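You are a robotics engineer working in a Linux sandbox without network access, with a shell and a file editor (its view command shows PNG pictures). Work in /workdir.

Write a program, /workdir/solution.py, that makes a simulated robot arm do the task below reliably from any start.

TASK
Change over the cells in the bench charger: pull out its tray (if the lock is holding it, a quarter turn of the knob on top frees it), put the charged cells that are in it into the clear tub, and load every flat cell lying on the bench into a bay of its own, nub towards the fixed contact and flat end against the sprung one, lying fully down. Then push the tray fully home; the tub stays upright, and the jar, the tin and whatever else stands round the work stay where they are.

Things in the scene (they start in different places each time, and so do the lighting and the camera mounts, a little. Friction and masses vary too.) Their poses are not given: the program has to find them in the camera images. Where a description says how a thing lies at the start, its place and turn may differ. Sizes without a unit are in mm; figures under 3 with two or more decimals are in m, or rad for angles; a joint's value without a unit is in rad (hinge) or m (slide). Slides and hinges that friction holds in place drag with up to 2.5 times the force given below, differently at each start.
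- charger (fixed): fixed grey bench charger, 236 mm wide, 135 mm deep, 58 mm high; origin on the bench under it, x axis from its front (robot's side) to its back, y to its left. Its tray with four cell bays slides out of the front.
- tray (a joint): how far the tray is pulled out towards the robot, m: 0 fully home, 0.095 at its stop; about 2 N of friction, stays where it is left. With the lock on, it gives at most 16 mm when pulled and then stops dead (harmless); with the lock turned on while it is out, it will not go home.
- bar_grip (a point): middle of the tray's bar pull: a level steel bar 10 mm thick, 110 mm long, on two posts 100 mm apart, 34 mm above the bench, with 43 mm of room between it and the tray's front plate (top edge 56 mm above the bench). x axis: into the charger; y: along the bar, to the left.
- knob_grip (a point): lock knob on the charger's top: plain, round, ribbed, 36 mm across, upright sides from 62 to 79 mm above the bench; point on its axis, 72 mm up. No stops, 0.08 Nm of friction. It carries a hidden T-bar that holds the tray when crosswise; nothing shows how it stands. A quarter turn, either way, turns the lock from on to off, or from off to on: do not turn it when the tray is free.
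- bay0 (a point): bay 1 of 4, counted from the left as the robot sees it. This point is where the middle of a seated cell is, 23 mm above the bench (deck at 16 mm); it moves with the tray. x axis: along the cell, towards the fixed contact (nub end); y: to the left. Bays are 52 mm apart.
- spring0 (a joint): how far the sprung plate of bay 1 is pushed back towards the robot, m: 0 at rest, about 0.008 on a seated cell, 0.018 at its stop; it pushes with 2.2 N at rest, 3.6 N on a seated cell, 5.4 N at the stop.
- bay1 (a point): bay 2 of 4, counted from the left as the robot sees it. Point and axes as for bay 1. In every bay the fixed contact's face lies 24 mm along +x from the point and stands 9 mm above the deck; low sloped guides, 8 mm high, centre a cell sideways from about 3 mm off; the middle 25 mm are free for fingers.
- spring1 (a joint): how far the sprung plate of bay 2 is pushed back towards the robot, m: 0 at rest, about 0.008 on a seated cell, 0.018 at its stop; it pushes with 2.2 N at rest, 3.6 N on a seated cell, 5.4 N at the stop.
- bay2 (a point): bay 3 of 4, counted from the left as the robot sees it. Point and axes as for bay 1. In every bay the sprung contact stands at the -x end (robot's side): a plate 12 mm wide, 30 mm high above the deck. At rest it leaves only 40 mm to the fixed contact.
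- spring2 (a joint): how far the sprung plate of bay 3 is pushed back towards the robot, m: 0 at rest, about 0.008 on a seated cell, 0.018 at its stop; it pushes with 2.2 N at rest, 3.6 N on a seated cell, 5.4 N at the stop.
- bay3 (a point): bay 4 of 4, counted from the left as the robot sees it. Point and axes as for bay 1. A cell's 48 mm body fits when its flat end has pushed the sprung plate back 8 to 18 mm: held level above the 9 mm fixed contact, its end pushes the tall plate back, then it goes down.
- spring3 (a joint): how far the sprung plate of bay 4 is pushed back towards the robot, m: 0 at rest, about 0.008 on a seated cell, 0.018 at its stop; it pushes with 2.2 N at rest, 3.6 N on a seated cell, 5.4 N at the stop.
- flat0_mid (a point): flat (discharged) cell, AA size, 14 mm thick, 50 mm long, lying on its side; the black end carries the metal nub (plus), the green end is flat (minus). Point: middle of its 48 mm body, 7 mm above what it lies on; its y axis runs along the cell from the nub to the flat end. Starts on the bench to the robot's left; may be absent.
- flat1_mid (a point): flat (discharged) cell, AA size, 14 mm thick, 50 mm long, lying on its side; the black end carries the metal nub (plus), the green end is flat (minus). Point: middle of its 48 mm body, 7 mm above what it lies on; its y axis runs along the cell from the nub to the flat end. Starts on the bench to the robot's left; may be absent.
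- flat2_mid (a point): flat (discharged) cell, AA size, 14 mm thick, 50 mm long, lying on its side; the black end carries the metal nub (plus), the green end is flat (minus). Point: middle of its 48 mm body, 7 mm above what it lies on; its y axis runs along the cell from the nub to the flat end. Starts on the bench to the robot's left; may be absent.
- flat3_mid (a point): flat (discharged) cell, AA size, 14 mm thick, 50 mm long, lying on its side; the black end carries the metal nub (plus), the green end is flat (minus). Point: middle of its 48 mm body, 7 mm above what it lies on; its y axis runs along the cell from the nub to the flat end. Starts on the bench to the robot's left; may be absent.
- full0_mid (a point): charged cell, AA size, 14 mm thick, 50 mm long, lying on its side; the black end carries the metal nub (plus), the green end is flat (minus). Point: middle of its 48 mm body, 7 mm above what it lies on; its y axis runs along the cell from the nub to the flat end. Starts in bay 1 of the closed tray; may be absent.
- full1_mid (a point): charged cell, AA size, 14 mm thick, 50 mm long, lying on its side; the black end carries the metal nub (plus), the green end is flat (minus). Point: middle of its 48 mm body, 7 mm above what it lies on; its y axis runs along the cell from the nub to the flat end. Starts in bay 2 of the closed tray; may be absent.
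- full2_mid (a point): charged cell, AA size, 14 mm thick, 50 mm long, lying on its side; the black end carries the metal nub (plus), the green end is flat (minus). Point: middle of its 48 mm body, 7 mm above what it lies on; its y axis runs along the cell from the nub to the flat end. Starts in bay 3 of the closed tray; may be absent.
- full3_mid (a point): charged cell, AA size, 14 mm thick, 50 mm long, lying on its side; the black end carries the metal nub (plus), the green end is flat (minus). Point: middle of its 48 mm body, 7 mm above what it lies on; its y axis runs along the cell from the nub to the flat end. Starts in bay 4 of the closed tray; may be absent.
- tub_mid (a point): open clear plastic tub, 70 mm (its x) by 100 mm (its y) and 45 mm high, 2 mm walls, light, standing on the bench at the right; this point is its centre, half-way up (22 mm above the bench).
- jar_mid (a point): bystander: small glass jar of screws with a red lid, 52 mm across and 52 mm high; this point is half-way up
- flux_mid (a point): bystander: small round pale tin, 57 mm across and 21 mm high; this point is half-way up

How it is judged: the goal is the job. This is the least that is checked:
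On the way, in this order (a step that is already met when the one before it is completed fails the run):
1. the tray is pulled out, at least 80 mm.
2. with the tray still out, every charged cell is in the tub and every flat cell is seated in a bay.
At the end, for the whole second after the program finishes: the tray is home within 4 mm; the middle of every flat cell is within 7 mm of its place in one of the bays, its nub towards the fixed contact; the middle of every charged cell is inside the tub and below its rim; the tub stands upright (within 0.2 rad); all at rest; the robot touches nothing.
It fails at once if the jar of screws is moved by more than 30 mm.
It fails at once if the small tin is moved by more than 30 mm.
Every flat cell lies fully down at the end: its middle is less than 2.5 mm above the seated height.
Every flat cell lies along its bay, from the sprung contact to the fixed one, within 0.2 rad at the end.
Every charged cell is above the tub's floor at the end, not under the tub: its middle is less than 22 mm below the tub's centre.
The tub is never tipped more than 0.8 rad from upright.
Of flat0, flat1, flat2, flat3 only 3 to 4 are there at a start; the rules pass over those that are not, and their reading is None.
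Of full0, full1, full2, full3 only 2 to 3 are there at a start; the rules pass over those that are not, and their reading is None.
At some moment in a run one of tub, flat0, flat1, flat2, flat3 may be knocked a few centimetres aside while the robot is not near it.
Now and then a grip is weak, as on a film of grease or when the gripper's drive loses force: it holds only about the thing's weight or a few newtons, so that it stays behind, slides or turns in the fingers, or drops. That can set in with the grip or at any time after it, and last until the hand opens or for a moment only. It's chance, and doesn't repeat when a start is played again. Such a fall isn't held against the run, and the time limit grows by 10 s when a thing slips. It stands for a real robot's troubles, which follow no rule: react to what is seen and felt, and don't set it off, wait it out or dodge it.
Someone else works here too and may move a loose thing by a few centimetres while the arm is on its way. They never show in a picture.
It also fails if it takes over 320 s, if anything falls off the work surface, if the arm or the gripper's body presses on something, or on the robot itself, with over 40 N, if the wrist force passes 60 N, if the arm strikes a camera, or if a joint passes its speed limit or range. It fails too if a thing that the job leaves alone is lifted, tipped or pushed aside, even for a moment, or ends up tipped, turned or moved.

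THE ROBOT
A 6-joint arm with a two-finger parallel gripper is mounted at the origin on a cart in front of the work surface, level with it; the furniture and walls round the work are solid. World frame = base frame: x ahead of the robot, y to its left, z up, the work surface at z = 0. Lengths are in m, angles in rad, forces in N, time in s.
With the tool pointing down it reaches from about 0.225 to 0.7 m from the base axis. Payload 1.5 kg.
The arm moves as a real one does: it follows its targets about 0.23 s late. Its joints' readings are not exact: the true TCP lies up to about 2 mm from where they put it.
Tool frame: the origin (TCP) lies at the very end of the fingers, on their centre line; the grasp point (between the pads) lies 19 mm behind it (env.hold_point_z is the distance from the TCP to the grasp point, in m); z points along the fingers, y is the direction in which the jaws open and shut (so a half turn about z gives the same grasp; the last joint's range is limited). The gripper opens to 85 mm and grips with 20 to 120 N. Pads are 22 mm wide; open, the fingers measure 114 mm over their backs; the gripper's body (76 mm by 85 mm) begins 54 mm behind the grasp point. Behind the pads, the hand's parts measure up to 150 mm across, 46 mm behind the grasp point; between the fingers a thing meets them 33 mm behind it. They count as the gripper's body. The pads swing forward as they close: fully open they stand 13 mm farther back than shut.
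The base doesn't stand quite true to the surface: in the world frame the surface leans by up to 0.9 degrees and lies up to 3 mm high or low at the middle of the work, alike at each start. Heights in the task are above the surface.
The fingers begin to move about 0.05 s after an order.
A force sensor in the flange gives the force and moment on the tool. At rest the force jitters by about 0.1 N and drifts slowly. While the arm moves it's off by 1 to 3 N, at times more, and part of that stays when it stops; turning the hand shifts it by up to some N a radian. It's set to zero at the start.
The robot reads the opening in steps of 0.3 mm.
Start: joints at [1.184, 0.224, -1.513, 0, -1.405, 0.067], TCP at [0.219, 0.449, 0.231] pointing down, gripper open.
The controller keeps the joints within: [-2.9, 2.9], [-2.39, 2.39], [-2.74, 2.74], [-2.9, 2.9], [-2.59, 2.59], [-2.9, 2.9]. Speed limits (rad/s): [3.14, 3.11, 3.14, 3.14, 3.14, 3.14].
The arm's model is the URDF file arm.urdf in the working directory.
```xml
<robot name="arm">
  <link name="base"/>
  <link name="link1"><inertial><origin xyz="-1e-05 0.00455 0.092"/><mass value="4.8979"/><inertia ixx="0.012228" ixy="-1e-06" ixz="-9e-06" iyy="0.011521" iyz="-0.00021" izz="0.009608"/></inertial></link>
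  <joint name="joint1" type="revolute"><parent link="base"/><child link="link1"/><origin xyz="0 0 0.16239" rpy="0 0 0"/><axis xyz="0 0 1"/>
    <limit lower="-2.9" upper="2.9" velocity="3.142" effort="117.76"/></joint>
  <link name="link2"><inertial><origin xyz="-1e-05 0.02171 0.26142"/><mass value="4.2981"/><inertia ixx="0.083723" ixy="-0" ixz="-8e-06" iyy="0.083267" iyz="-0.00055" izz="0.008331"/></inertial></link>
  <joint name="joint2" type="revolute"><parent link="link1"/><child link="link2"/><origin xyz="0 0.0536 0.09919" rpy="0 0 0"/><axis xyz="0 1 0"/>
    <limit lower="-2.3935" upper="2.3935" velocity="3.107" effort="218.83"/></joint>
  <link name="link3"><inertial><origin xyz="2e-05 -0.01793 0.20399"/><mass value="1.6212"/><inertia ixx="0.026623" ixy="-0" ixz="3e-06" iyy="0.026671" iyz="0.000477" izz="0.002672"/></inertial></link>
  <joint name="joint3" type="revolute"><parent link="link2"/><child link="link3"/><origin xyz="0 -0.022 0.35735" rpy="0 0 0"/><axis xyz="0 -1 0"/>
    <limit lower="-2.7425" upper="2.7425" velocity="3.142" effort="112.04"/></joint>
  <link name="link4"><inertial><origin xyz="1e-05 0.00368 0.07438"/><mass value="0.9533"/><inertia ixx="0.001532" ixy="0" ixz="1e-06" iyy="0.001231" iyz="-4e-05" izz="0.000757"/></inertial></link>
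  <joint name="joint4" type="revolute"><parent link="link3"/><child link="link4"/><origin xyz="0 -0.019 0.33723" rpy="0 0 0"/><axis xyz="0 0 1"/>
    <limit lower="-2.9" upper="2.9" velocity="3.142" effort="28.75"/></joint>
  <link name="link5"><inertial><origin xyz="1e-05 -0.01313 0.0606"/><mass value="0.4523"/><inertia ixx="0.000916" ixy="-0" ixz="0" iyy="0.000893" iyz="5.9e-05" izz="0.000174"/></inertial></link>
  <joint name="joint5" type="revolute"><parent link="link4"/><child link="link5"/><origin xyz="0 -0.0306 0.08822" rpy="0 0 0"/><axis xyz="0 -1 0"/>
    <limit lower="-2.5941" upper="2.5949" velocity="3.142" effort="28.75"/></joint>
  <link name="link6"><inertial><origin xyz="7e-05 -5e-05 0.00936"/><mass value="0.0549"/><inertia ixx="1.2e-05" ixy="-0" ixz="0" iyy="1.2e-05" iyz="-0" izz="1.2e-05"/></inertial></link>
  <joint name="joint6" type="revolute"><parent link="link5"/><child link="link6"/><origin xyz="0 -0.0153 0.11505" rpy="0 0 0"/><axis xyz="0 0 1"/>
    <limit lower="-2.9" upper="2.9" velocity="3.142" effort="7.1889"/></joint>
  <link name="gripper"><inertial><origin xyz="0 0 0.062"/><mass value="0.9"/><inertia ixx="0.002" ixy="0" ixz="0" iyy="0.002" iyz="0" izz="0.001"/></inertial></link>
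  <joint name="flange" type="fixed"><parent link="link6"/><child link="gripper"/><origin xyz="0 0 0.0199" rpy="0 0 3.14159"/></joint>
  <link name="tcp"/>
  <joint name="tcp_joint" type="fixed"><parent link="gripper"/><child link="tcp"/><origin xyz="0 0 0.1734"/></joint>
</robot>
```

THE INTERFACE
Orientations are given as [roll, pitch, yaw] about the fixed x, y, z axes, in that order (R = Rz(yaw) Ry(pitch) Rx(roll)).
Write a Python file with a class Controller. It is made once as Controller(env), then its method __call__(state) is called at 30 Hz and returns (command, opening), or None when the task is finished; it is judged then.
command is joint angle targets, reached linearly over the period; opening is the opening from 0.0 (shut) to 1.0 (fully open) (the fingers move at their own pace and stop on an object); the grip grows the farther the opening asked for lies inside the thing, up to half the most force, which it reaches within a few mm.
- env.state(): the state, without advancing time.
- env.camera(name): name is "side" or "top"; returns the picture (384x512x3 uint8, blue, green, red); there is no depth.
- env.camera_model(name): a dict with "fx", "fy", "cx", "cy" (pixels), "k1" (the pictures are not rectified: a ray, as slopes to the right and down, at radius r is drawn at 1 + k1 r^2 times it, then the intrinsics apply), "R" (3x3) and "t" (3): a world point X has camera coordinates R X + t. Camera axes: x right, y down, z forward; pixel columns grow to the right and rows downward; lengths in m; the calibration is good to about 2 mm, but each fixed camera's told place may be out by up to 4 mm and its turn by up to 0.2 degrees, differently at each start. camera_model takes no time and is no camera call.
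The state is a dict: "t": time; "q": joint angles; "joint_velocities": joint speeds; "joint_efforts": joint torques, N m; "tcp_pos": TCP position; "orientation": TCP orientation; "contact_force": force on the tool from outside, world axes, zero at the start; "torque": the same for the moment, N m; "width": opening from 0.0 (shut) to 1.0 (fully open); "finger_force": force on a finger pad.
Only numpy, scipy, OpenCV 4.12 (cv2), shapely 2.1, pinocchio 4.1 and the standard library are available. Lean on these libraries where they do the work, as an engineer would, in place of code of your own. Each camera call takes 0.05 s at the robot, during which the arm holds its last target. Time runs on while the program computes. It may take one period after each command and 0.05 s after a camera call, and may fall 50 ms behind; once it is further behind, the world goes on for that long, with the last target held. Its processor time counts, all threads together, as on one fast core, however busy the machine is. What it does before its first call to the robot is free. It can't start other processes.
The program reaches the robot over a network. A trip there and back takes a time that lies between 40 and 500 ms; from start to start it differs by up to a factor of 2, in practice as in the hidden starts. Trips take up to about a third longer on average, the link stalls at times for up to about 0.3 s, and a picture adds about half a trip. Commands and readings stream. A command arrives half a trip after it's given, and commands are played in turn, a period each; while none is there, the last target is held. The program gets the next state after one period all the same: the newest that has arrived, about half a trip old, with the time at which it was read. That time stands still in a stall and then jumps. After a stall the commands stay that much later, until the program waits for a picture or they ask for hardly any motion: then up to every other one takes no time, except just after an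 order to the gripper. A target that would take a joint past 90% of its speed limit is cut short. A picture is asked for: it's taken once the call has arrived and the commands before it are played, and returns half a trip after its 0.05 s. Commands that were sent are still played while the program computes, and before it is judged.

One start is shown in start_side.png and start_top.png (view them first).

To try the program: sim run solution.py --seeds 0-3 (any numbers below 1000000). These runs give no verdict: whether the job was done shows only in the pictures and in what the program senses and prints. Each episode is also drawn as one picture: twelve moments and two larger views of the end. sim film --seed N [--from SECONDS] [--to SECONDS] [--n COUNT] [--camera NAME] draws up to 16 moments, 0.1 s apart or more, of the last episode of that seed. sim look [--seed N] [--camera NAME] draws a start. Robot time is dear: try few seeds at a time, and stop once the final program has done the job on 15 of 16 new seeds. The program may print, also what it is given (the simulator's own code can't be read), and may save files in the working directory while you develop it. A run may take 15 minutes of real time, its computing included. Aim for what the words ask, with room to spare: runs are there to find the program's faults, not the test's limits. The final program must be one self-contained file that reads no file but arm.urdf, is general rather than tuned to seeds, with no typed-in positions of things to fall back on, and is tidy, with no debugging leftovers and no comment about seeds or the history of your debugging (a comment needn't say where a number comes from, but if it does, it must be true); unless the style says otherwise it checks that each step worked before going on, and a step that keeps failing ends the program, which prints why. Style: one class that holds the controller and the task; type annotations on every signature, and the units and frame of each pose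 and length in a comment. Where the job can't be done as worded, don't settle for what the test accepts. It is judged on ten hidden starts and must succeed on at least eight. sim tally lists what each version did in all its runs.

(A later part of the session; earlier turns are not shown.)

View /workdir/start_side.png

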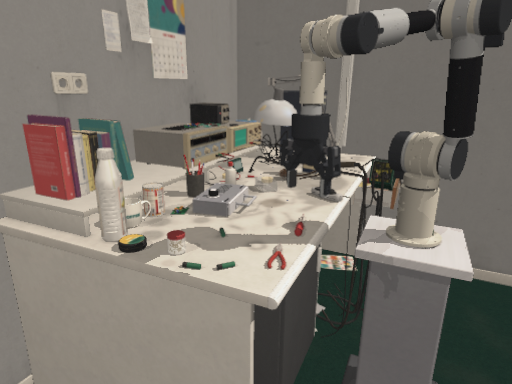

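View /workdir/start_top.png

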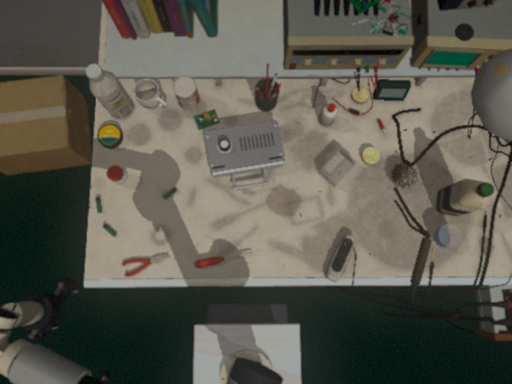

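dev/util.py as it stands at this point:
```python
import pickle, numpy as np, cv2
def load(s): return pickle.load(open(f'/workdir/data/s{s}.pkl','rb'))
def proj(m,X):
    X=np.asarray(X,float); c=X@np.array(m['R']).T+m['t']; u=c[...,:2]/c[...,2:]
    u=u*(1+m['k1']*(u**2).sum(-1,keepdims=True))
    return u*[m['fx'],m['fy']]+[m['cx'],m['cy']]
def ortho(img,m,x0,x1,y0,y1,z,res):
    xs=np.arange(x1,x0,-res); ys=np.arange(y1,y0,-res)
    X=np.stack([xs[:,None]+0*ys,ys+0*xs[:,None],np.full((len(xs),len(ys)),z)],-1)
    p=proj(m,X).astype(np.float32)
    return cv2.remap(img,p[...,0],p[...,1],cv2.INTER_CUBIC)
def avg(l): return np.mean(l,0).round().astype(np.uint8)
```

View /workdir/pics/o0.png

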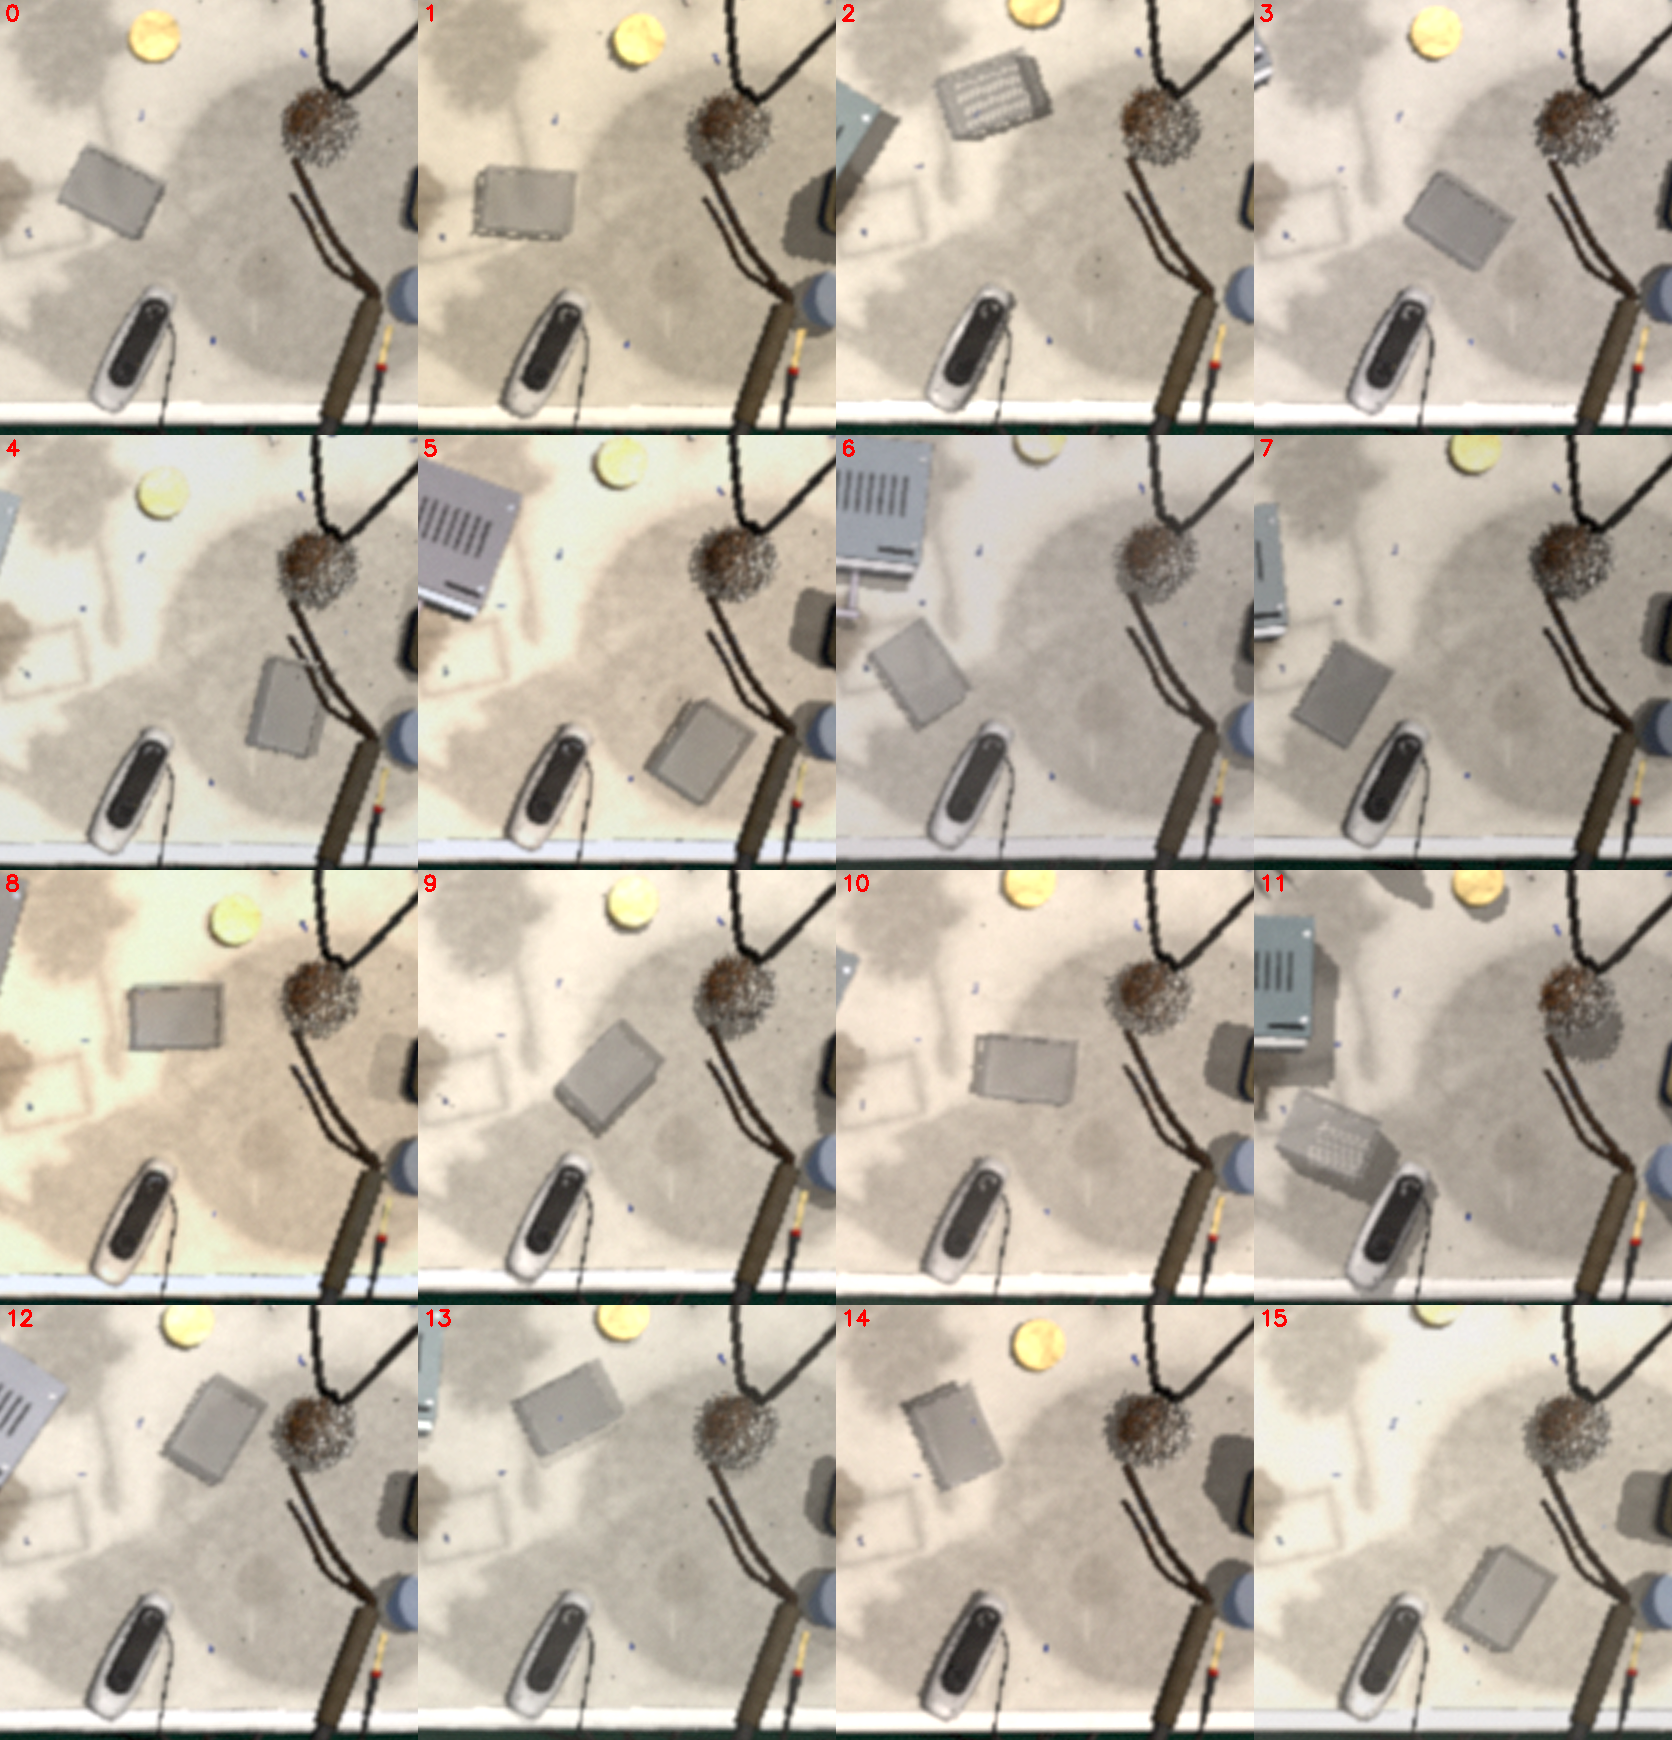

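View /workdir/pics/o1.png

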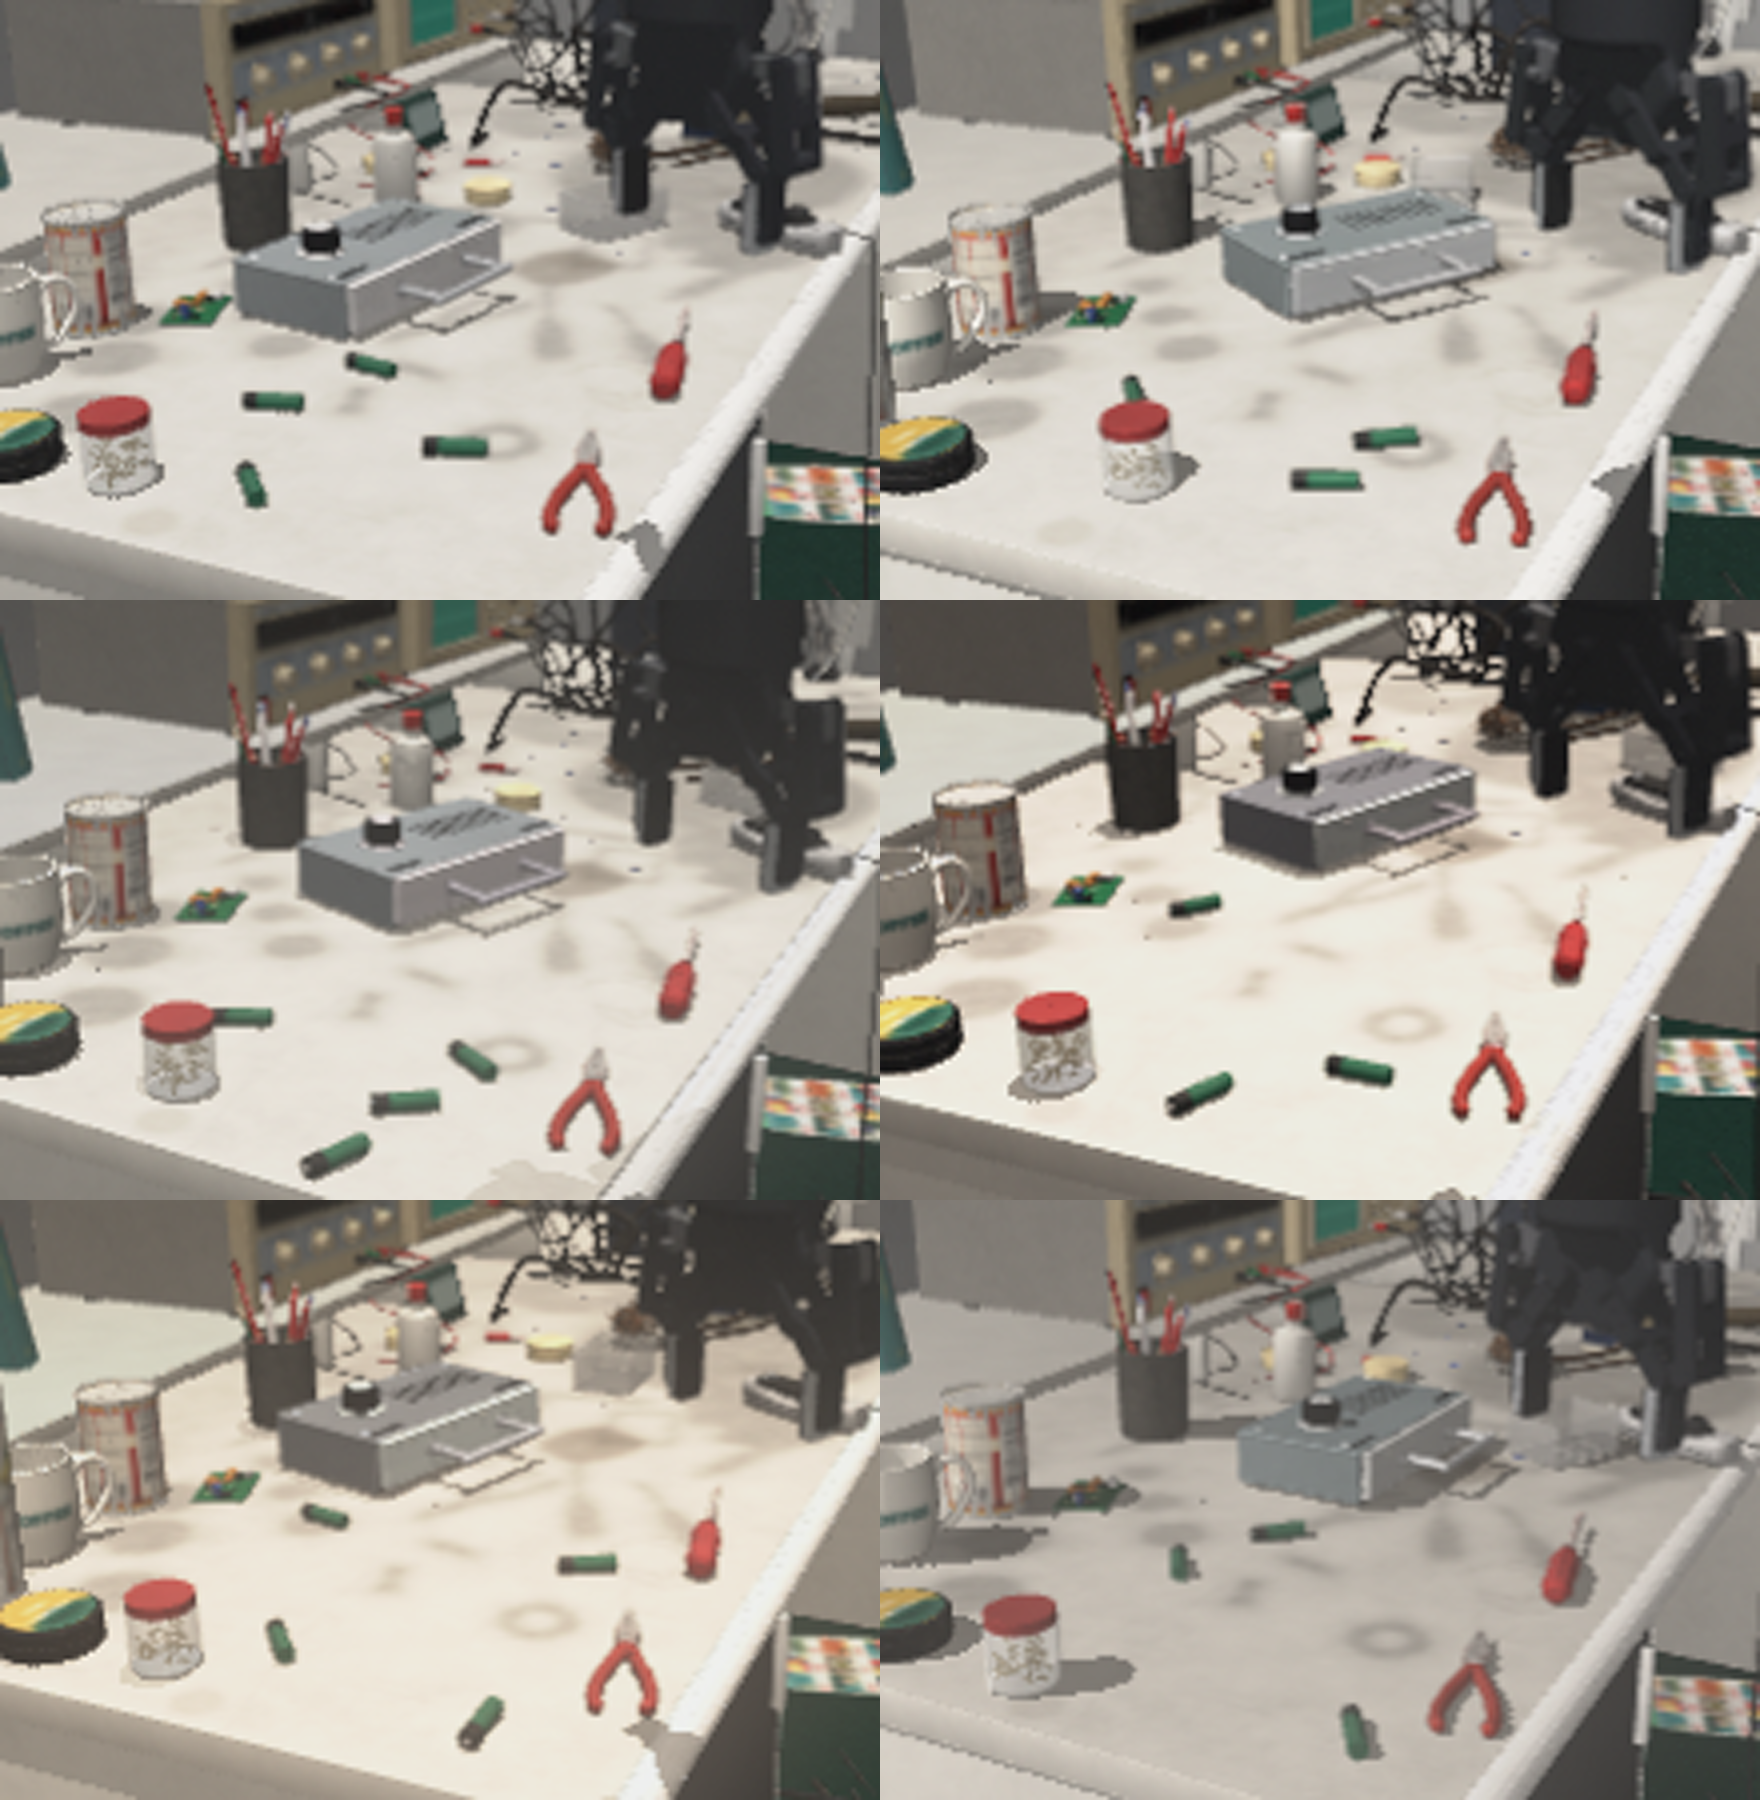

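```bash
cd /workdir; cat > dev/tmpl.py <<'E'
import sys; sys.path.insert(0,'/workdir/dev')
from util import *
def patch(img,m,pose,z,hx,hy,res):
    xs=np.arange(hx,-hx-1e-9,-res); ys=np.arange(hy,-hy-1e-9,-res)
    a,b=np.meshgrid(xs,ys,indexing='ij'); c,s=np.cos(pose[2]),np.sin(pose[2])
    X=np.stack([pose[0]+c*a-s*b,pose[1]+s*a+c*b,np.full(a.shape,z)],-1)
    p=proj(m,X).astype(np.float32)
    return cv2.remap(img,p[...,0],p[...,1],cv2.INTER_CUBIC)
if __name__=='__main__':
  from scipy.optimize import minimize
  G=[];M=[]
  for s in range(16):
    d=load(s); G.append(np.mean(d['top'],0).astype(np.float32)); M.append(d['mt'])
  p0=np.array([0.666,0.0185,-0.165])
  T=patch(G[0].mean(2),M[0],p0,0.058,0.066,0.114,0.003)
  P=[]
  for s in range(16):
    best=(-1,)
    for a in np.arange(-0.8,0.8,0.04):
        I=patch(G[s].mean(2),M[s],(0.6,0,a),0.058,0.24,0.3,0.003)
        r=cv2.matchTemplate(I,T,cv2.TM_CCOEFF_NORMED); _,v,_,l=cv2.minMaxLoc(r)
        x=0.24-0.003*l[1]-0.066;y=0.3-0.003*l[0]-0.114
        if v>best[0]: best=(v,0.6+np.cos(a)*x-np.sin(a)*y,np.sin(a)*x+np.cos(a)*y,a)
    P.append(np.array(best[1:]))
  T=patch(G[0].mean(2),M[0],p0,0.058,0.060,0.11,0.0015)
  for it in range(2):
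    for s in range(16):
        g=G[s].mean(2)
        f=lambda u:-np.corrcoef(patch(g,M[s],P[s]+u*[.001,.001,.01],0.058,0.060,0.11,0.0015).ravel(),T.ravel())[0,1]
        r=minimize(f,np.zeros(3),method='Nelder-Mead',options=dict(initial_simplex=np.vstack([np.zeros(3),np.eye(3)]),xatol=0.02)); P[s]=P[s]+r.x*[.001,.001,.01]
        if it: print(s,P[s].round(4),r.fun)
    T=np.mean([patch(G[s].mean(2),M[s],P[s],0.058,0.060,0.11,0.0015) for s in range(16)],0)
  A=np.mean([patch(G[s],M[s],P[s],0.058,0.14,0.14,0.00025) for s in range(16)],0)
  A=np.clip(A*1.4,0,255).astype(np.uint8)
  for k in range(-140,141,20):
    i=int((140-k)*4); cv2.line(A,(i,0),(i,12),(0,0,255)); cv2.putText(A,str(k),(i-10,25),0,0.4,(0,0,255)); cv2.line(A,(0,i),(12,i),(0,0,255)); cv2.putText(A,str(k),(14,i+4),0,0.4,(0,0,255))
  cv2.imwrite('/workdir/pics/o0.png',A); np.save('/workdir/data/P.npy',P)
E
python3 dev/tmpl.py
python3 - <<'E'
import sys; sys.path.insert(0,'/workdir/dev')
from util import *
ims=[]
for s in range(16):
    d=load(s); im=ortho(np.mean(d['top'],0).astype(np.float32),d['mt'],0.25,0.75,-0.62,-0.14,0,0.00115); im=cv2.GaussianBlur(im,(0,0),2); c=np.log(im[...,0]+1)-np.log(im[...,2]+1); c=c-np.median(c); im=np.clip(128+c*1000,0,255).astype(np.uint8); cv2.putText(im,str(s),(5,20),0,0.7,(0,0,255),2); ims.append(im)
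cv2.imwrite(f'/workdir/pics/o1.png',np.vstack([np.hstack(ims[4*i:4*i+4]) for i in range(4)]))
E
```

View /workdir/pics/o0.png

View /workdir/pics/o1.png

```text
0 [ 0.666   0.0185 -0.1647] -0.9618120357032688
1 [0.567  0.0235 0.5269] -0.9329663714972136
2 [ 0.6122 -0.0472 -0.5556] -0.913448460300164
3 [ 0.6668 -0.027   0.4703] -0.927506589648673
4 [ 0.6297 -0.0259 -0.3055] -0.947950336535356
5 [ 0.6353 -0.1177 -0.3383] -0.9799533106068495
6 [ 0.66   -0.1198 -0.0916] -0.9418100173024608
7 [ 0.572  -0.0524  0.1102] -0.9598252742598051
8 [ 0.6787 -0.0344 -0.2596] -0.9729479540367633
9 [0.6298 0.0096 0.4995] -0.9281200726873895
10 [ 0.618  -0.0256 -0.4363] -0.9288586675777565
11 [ 0.6092 -0.085  -0.0212] -0.9086157503778421
12 [ 0.6445 -0.0732 -0.5851] -0.949090687926429
13 [ 0.674  -0.045  -0.0733] -0.9662277737154221
14 [0.5782 0.0787 0.5246] -0.9676919662750724
15 [ 0.6485  0.0411 -0.1604] -0.9348878478565196
```

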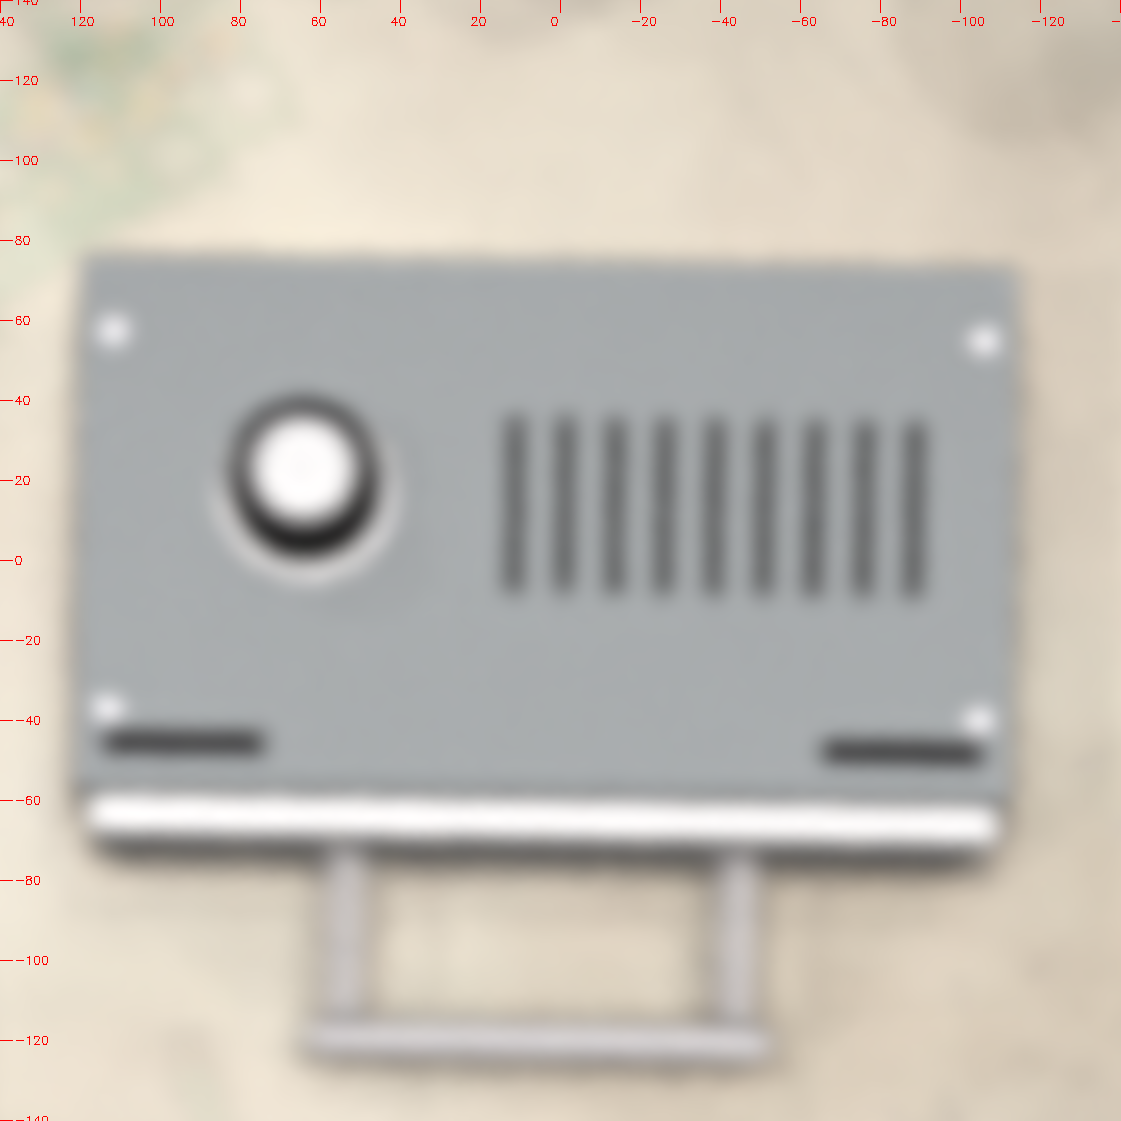

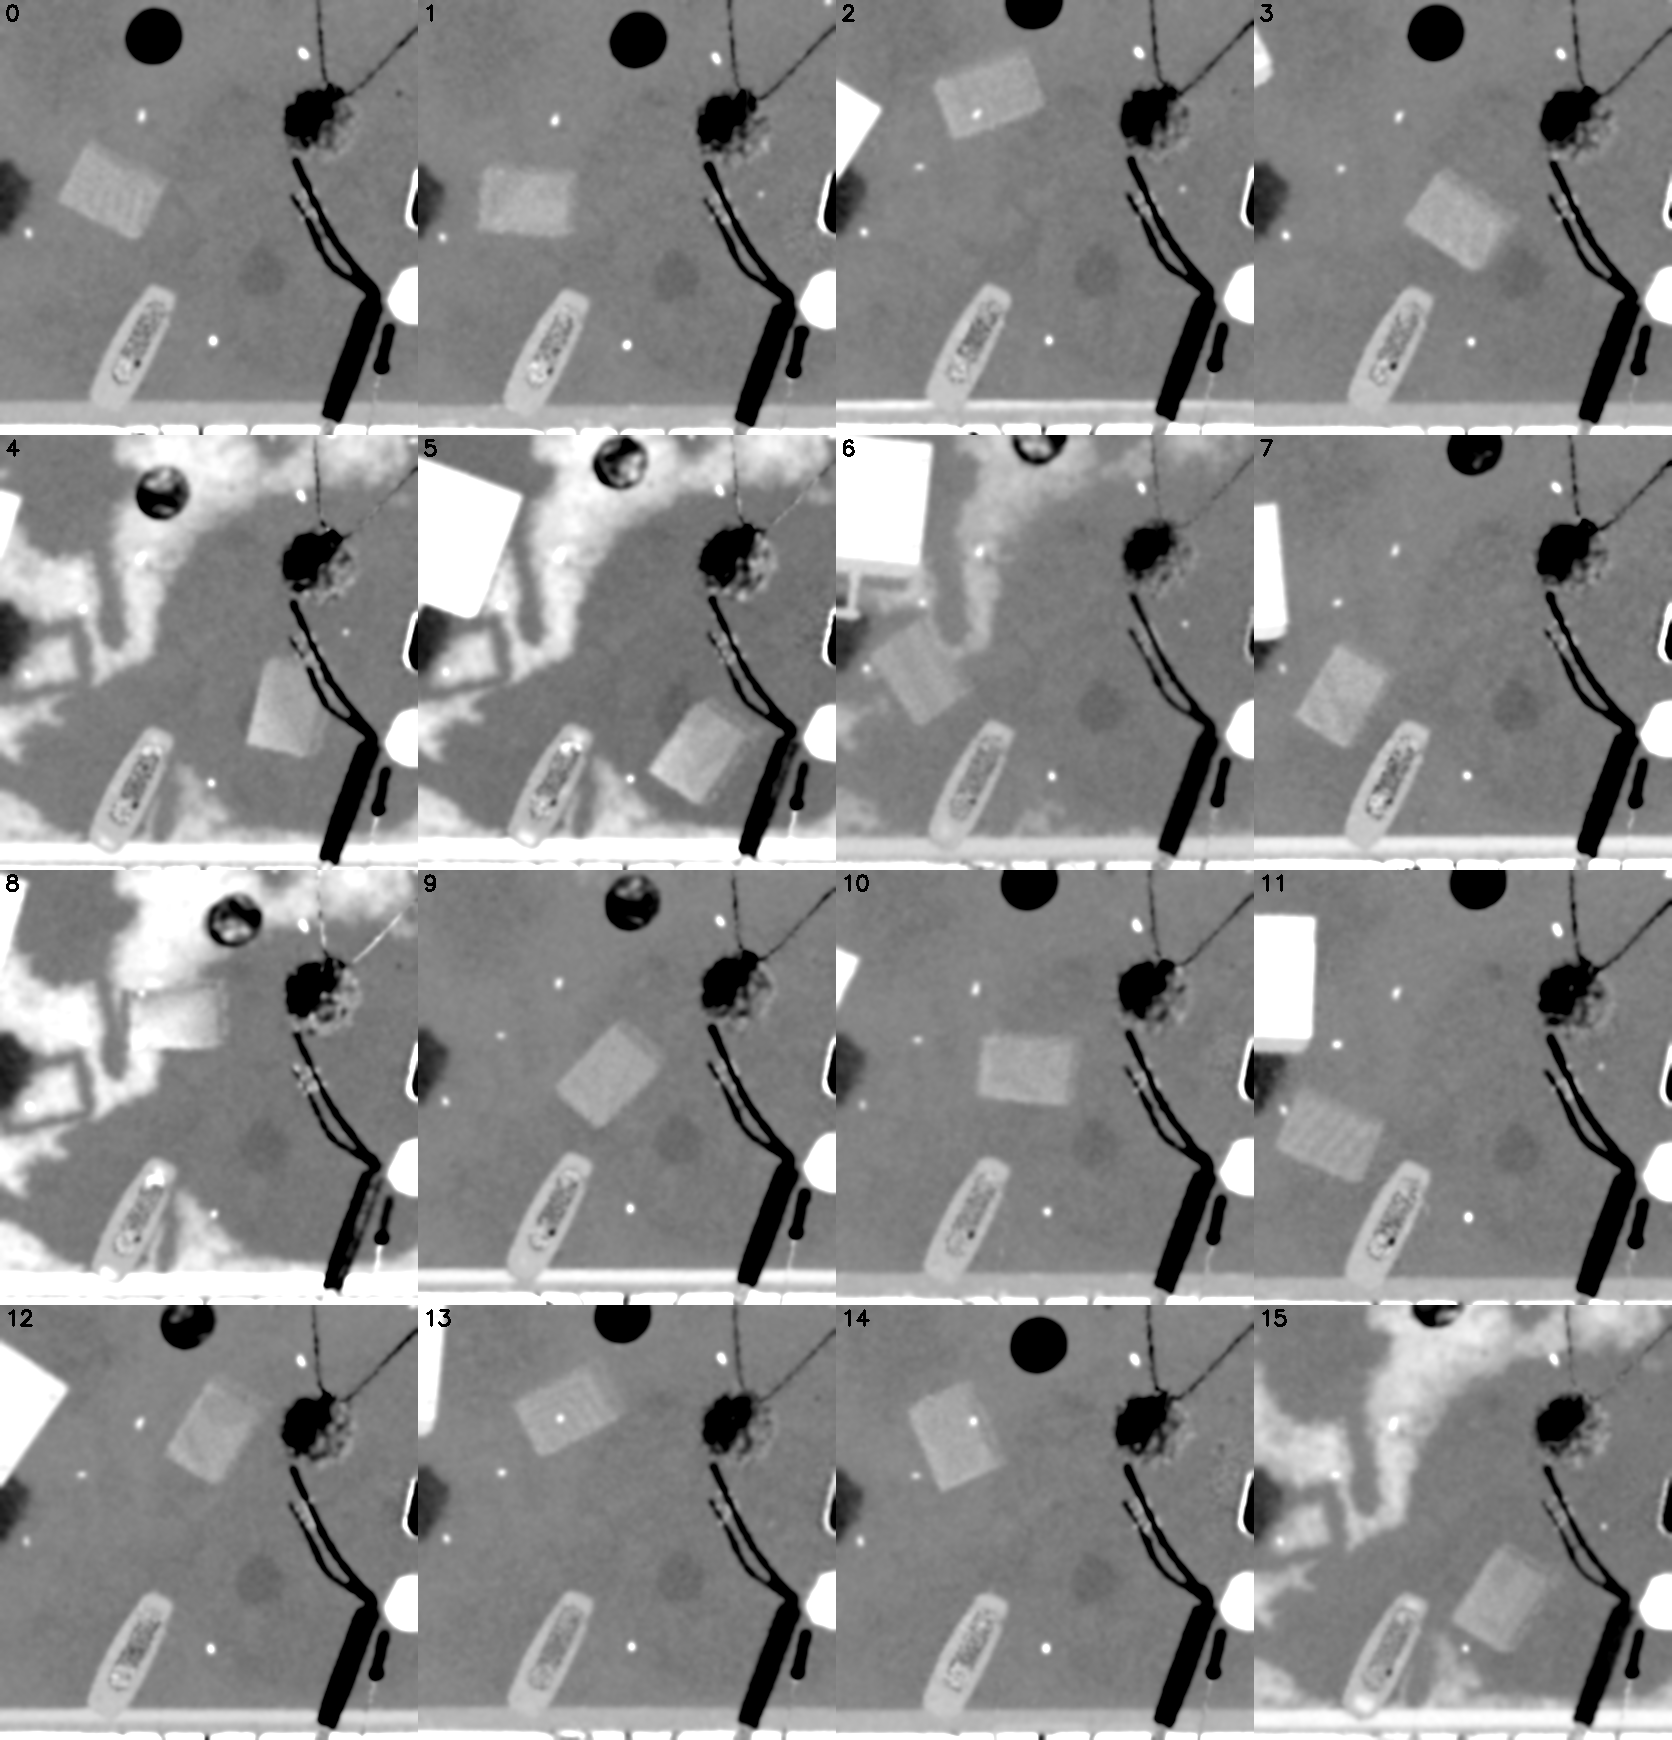

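```bash
cd /workdir; cat > dev/explore.py <<'E'
import pickle, time, numpy as np, cv2, pinocchio as pin
from scipy.optimize import least_squares
DT=1/30
def rot(a): return np.array([[np.cos(a),-np.sin(a),0],[np.sin(a),np.cos(a),0],[0,0,1]])
class Controller:
    def __init__(s, env):
        s.env=env; s.model=pin.buildModelFromUrdf('arm.urdf'); s.data=s.model.createData(); s.fid=s.model.getFrameId('tcp')
        s.task=s.run(); s.log=[]; s.pics=[]; s.tag=''
    def __call__(s, st):
        s.st=st
        try: next(s.task)
        except StopIteration:
            n='/workdir/data/ex_%d.pkl'%int(time.time()*1000); pickle.dump(dict(log=s.log,pics=s.pics,mt=s.env.camera_model('top'),ms=s.env.camera_model('side'),O=s.O,cy=s.cy),open(n,'wb')); print(n); return None
        s.log.append((s.tag,dict(st),s.pos.copy(),s.open))
        return s.q.copy(), s.open/0.085
    def ik(s,p,yaw):
        R=rot(yaw)@np.diag([1,-1,-1.]); q=s.q.copy()
        for _ in range(10):
            J=pin.computeFrameJacobian(s.model,s.data,q,s.fid,pin.LOCAL_WORLD_ALIGNED); pin.framesForwardKinematics(s.model,s.data,q); M=s.data.oMf[s.fid]
            e=np.r_[p-M.translation,pin.log3(R@M.rotation.T)]
            if np.abs(e).max()<1e-6: break
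            q+=np.linalg.solve(J,e)
        s.q=q; s.pos=np.array(p); s.yaw=yaw
    def move(s,p,yaw=None,v=0.25):
        yaw=s.yaw if yaw is None else yaw; p0,y0=s.pos.copy(),s.yaw; d=np.linalg.norm(p-p0)
        T=max(d/v*1.5,abs(yaw-y0)/1.2*1.5,np.sqrt(6*d/1.0),0.1); n=int(np.ceil(T/DT))
        for i in range(1,n+1):
            u=i/n; u=u*u*(3-2*u); s.ik(p0+(p-p0)*u,y0+(yaw-y0)*u); yield
    def wait(s,t):
        for _ in range(int(t/DT)): yield
    def touch(s,d,L,v,F):
        yield from s.wait(0.5)
        f0=s.st['contact_force'].copy(); p0=s.pos.copy(); n=int(L/v/DT)
        for i in range(1,n+15):
            f=-(s.st['contact_force']-f0)@d
            if f>F:
                p=s.st['tcp_pos'].copy(); print(s.tag,'hit',s.loc(p),f,'cmd',s.loc(s.pos)); s.ik(s.pos+d*((p-s.pos)@d-0.001),s.yaw); yield from s.wait(0.3); return p
            s.ik(p0+d*L*min(i/n,1),s.yaw); yield
        print(s.tag,'no hit'); return None
    def loc(s,p): return (1000*rot(s.cy).T@(p-s.O)).round(2)
    def W(s,*p): return s.O+rot(s.cy)@np.array(p)
    def snap(s,n=3): s.pics.append((s.tag,dict(s.st),[s.env.camera('top') for _ in range(n)],s.env.camera('side')))
    def proj(s,X):
        m=s.m; c=X@m['R'].T+m['t']; u=c[...,:2]/c[...,2:]; u=u*(1+m['k1']*(u**2).sum(-1,keepdims=True)); return u*[m['fx'],m['fy']]+[m['cx'],m['cy']]
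    def patch(s,img,pose,z,hx,hy,res):
        a,b=np.meshgrid(np.arange(-hx,hx+res/2,res),np.arange(-hy,hy+res/2,res),indexing='ij'); c,n=np.cos(pose[2]),np.sin(pose[2])
        p=s.proj(np.stack([pose[0]+c*a-n*b,pose[1]+n*a+c*b,np.full(a.shape,z)],-1)).astype(np.float32)
        return cv2.remap(img,p[...,0],p[...,1],cv2.INTER_CUBIC)
    def charger(s,g):
        x,y=np.meshgrid(np.arange(-63,63.1,.5),np.arange(-114,114.1,.5),indexing='ij'); T=np.zeros(x.shape,np.float32)
        for k in range(9): T[(abs(x-6)<22.5)&(abs(y-8.5+12.5*k)<1.8)]=-0.8
        T[(abs(x+54.4)<2.5)&(abs(abs(y)-90)<20)]=-0.8
        for a in (48.6,-46): T[np.hypot(x-a,abs(y)-109)<3.3]=0.6
        K=T.copy(); r=np.hypot(x-13,y-60.5); K[r<19]=-0.7; K[r<12.5]=0.5
        K=cv2.GaussianBlur(K,(0,0),4)[::6,::6]; T=cv2.GaussianBlur(T,(0,0),4)[::3,::3]; w=r[::3,::3]>33
        best=(-1,)
        for a in np.arange(-0.9,0.9,0.05):
            I=s.patch(g,(0.6,0,a),0.058,0.27,0.33,0.003); _,v,_,l=cv2.minMaxLoc(cv2.matchTemplate(I,K,cv2.TM_CCOEFF_NORMED))
            if v>best[0]: o=rot(a)@[-0.27+0.003*l[1]+0.063,-0.33+0.003*l[0]+0.114,0]; best=(v,0.6+o[0],o[1],a)
        P=np.array(best[1:]); t=T[w]-T[w].mean(); t/=np.linalg.norm(t)
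        def res(u):
            v=s.patch(g,P+u*[.001,.001,.01],0.058,0.063,0.114,0.0015)[w]; v=v-v.mean(); return v/np.linalg.norm(v)-t
        r=least_squares(lambda u:res(u-10),np.full(3,10.),diff_step=0.03); print('charger',best,r.x-10,r.cost)
        return P+(r.x-10)*[.001,.001,.01]
    def run(s):
        s.q=s.st['q'].copy(); s.pos=s.st['tcp_pos'].copy(); s.yaw=s.st['orientation'][2]; s.open=0.085; s.m=s.env.camera_model('top')
        s.snap(); P=s.charger(np.mean(s.pics[0][2],0).mean(2).astype(np.float32)); s.O=np.array([P[0],P[1],0]); s.cy=P[2]
        X,Y,Z=rot(s.cy).T; s.open=0
        s.tag='go'; yield from s.move(s.W(-0.123,0,0.12),s.cy); yield from s.move(s.W(-0.123,0,0.052))
        s.tag='bar'; p=yield from s.touch(-Z,0.025,0.006,4); s.O[2]=p[2]-0.039
        for attempt in range(2):
            s.tag='gap'; yield from s.move(s.W(-0.097,0,0.05)); yield from s.touch(-Z,0.024,0.02,5)
            if attempt==0:
                s.tag='plate'; p=yield from s.touch(X,0.025,0.006,6); s.O+=X*((p-s.O)@X+0.086)
                yield from s.move(s.W(-0.097,0.018,0.028))
                s.tag='postL'; a=yield from s.touch(Y,0.03,0.006,4); yield from s.move(s.W(-0.097,-0.018,0.028))
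                s.tag='postR'; b=yield from s.touch(-Y,0.03,0.006,4); s.O+=Y*(((a+b)/2-s.O)@Y)
                yield from s.move(s.W(-0.097,0,0.026))
            s.tag='pull'; p=yield from s.touch(-X,0.115,0.01,11)
            if s.loc(p)[0]<-180: break
            s.tag='back'; yield from s.touch(X,0.05,0.01,11); yield from s.move(s.W(-0.097,0,0.026)); yield from s.move(s.W(-0.097,0,0.11))
            s.tag='knob'; s.open=0.055; yield from s.move(s.W(0.009,0.0605,0.11),s.cy+np.pi/4); yield from s.move(s.W(0.009,0.0605,0.064)); yield from s.wait(0.4)
            s.tag='kgrip'
            for w in np.linspace(0.045,0.033,40): s.open=w; yield
            yield from s.wait(0.4); s.tag='turn'; yield from s.move(s.pos,s.cy-np.pi/4); yield from s.wait(0.5); s.open=0.055; yield from s.wait(0.5); s.tag='up'; yield from s.move(s.pos+0.046*Z); s.open=0
            yield from s.move(s.W(-0.097,0,0.11),s.cy)
        s.tag='out'; yield from s.move(s.pos+0.009*X); yield from s.move(s.pos+0.09*Z)
        yield from s.move(np.array([0.22,0.2,0.13]),0.3); yield from s.wait(0.6); s.snap(5)
        for p in ([0.4,0.27,0],[0.42,-0.2,0]):
            s.tag='go'; yield from s.move(np.array(p)+0.12*Z); yield from s.wait(0.5); s.snap(1)
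E
sim run dev/explore.py --seeds 0
```

```text
seed 0: ran (45.62 s, 0.05 s of it while the program computed)
  peaks (forces smoothed over 0.04 s; joint_speed as a share of its limit): {'wrist_N': 25.84, 'joint_speed': 0.21}
  printed:
    charger (0.8063190579414368, np.float64(0.6747766897796679), np.float64(0.021574212977425507), np.float64(-0.1999999999999994)) [-1.11813292 -1.33387231  2.32002085] 0.05121454
    bar hit [-1.2297e+02  2.0000e-02  3.7180e+01] 5.320900418342609 cmd [-123.    -0.    35.2]
    gap no hit
    plate hit [-9.094e+01  1.000e-02  2.592e+01] 6.656027084346299 cmd [-88.   0.  26.]
    postL hit [-97.04  33.99  27.96] 4.466150906877562 cmd [-97.   36.6  28. ]
    postR hit [-97.02 -33.71  27.97] 4.426438941032003 cmd [-97. -36.  28.]
    pull hit [-202.16   -0.23   26.35] 11.32484447129901 cmd [-209.   -0.   26.]
    /workdir/data/ex_1799216498548.pkl
seed 0 drawn, picture: /workdir/pics/film_17_0.png
1 run
```

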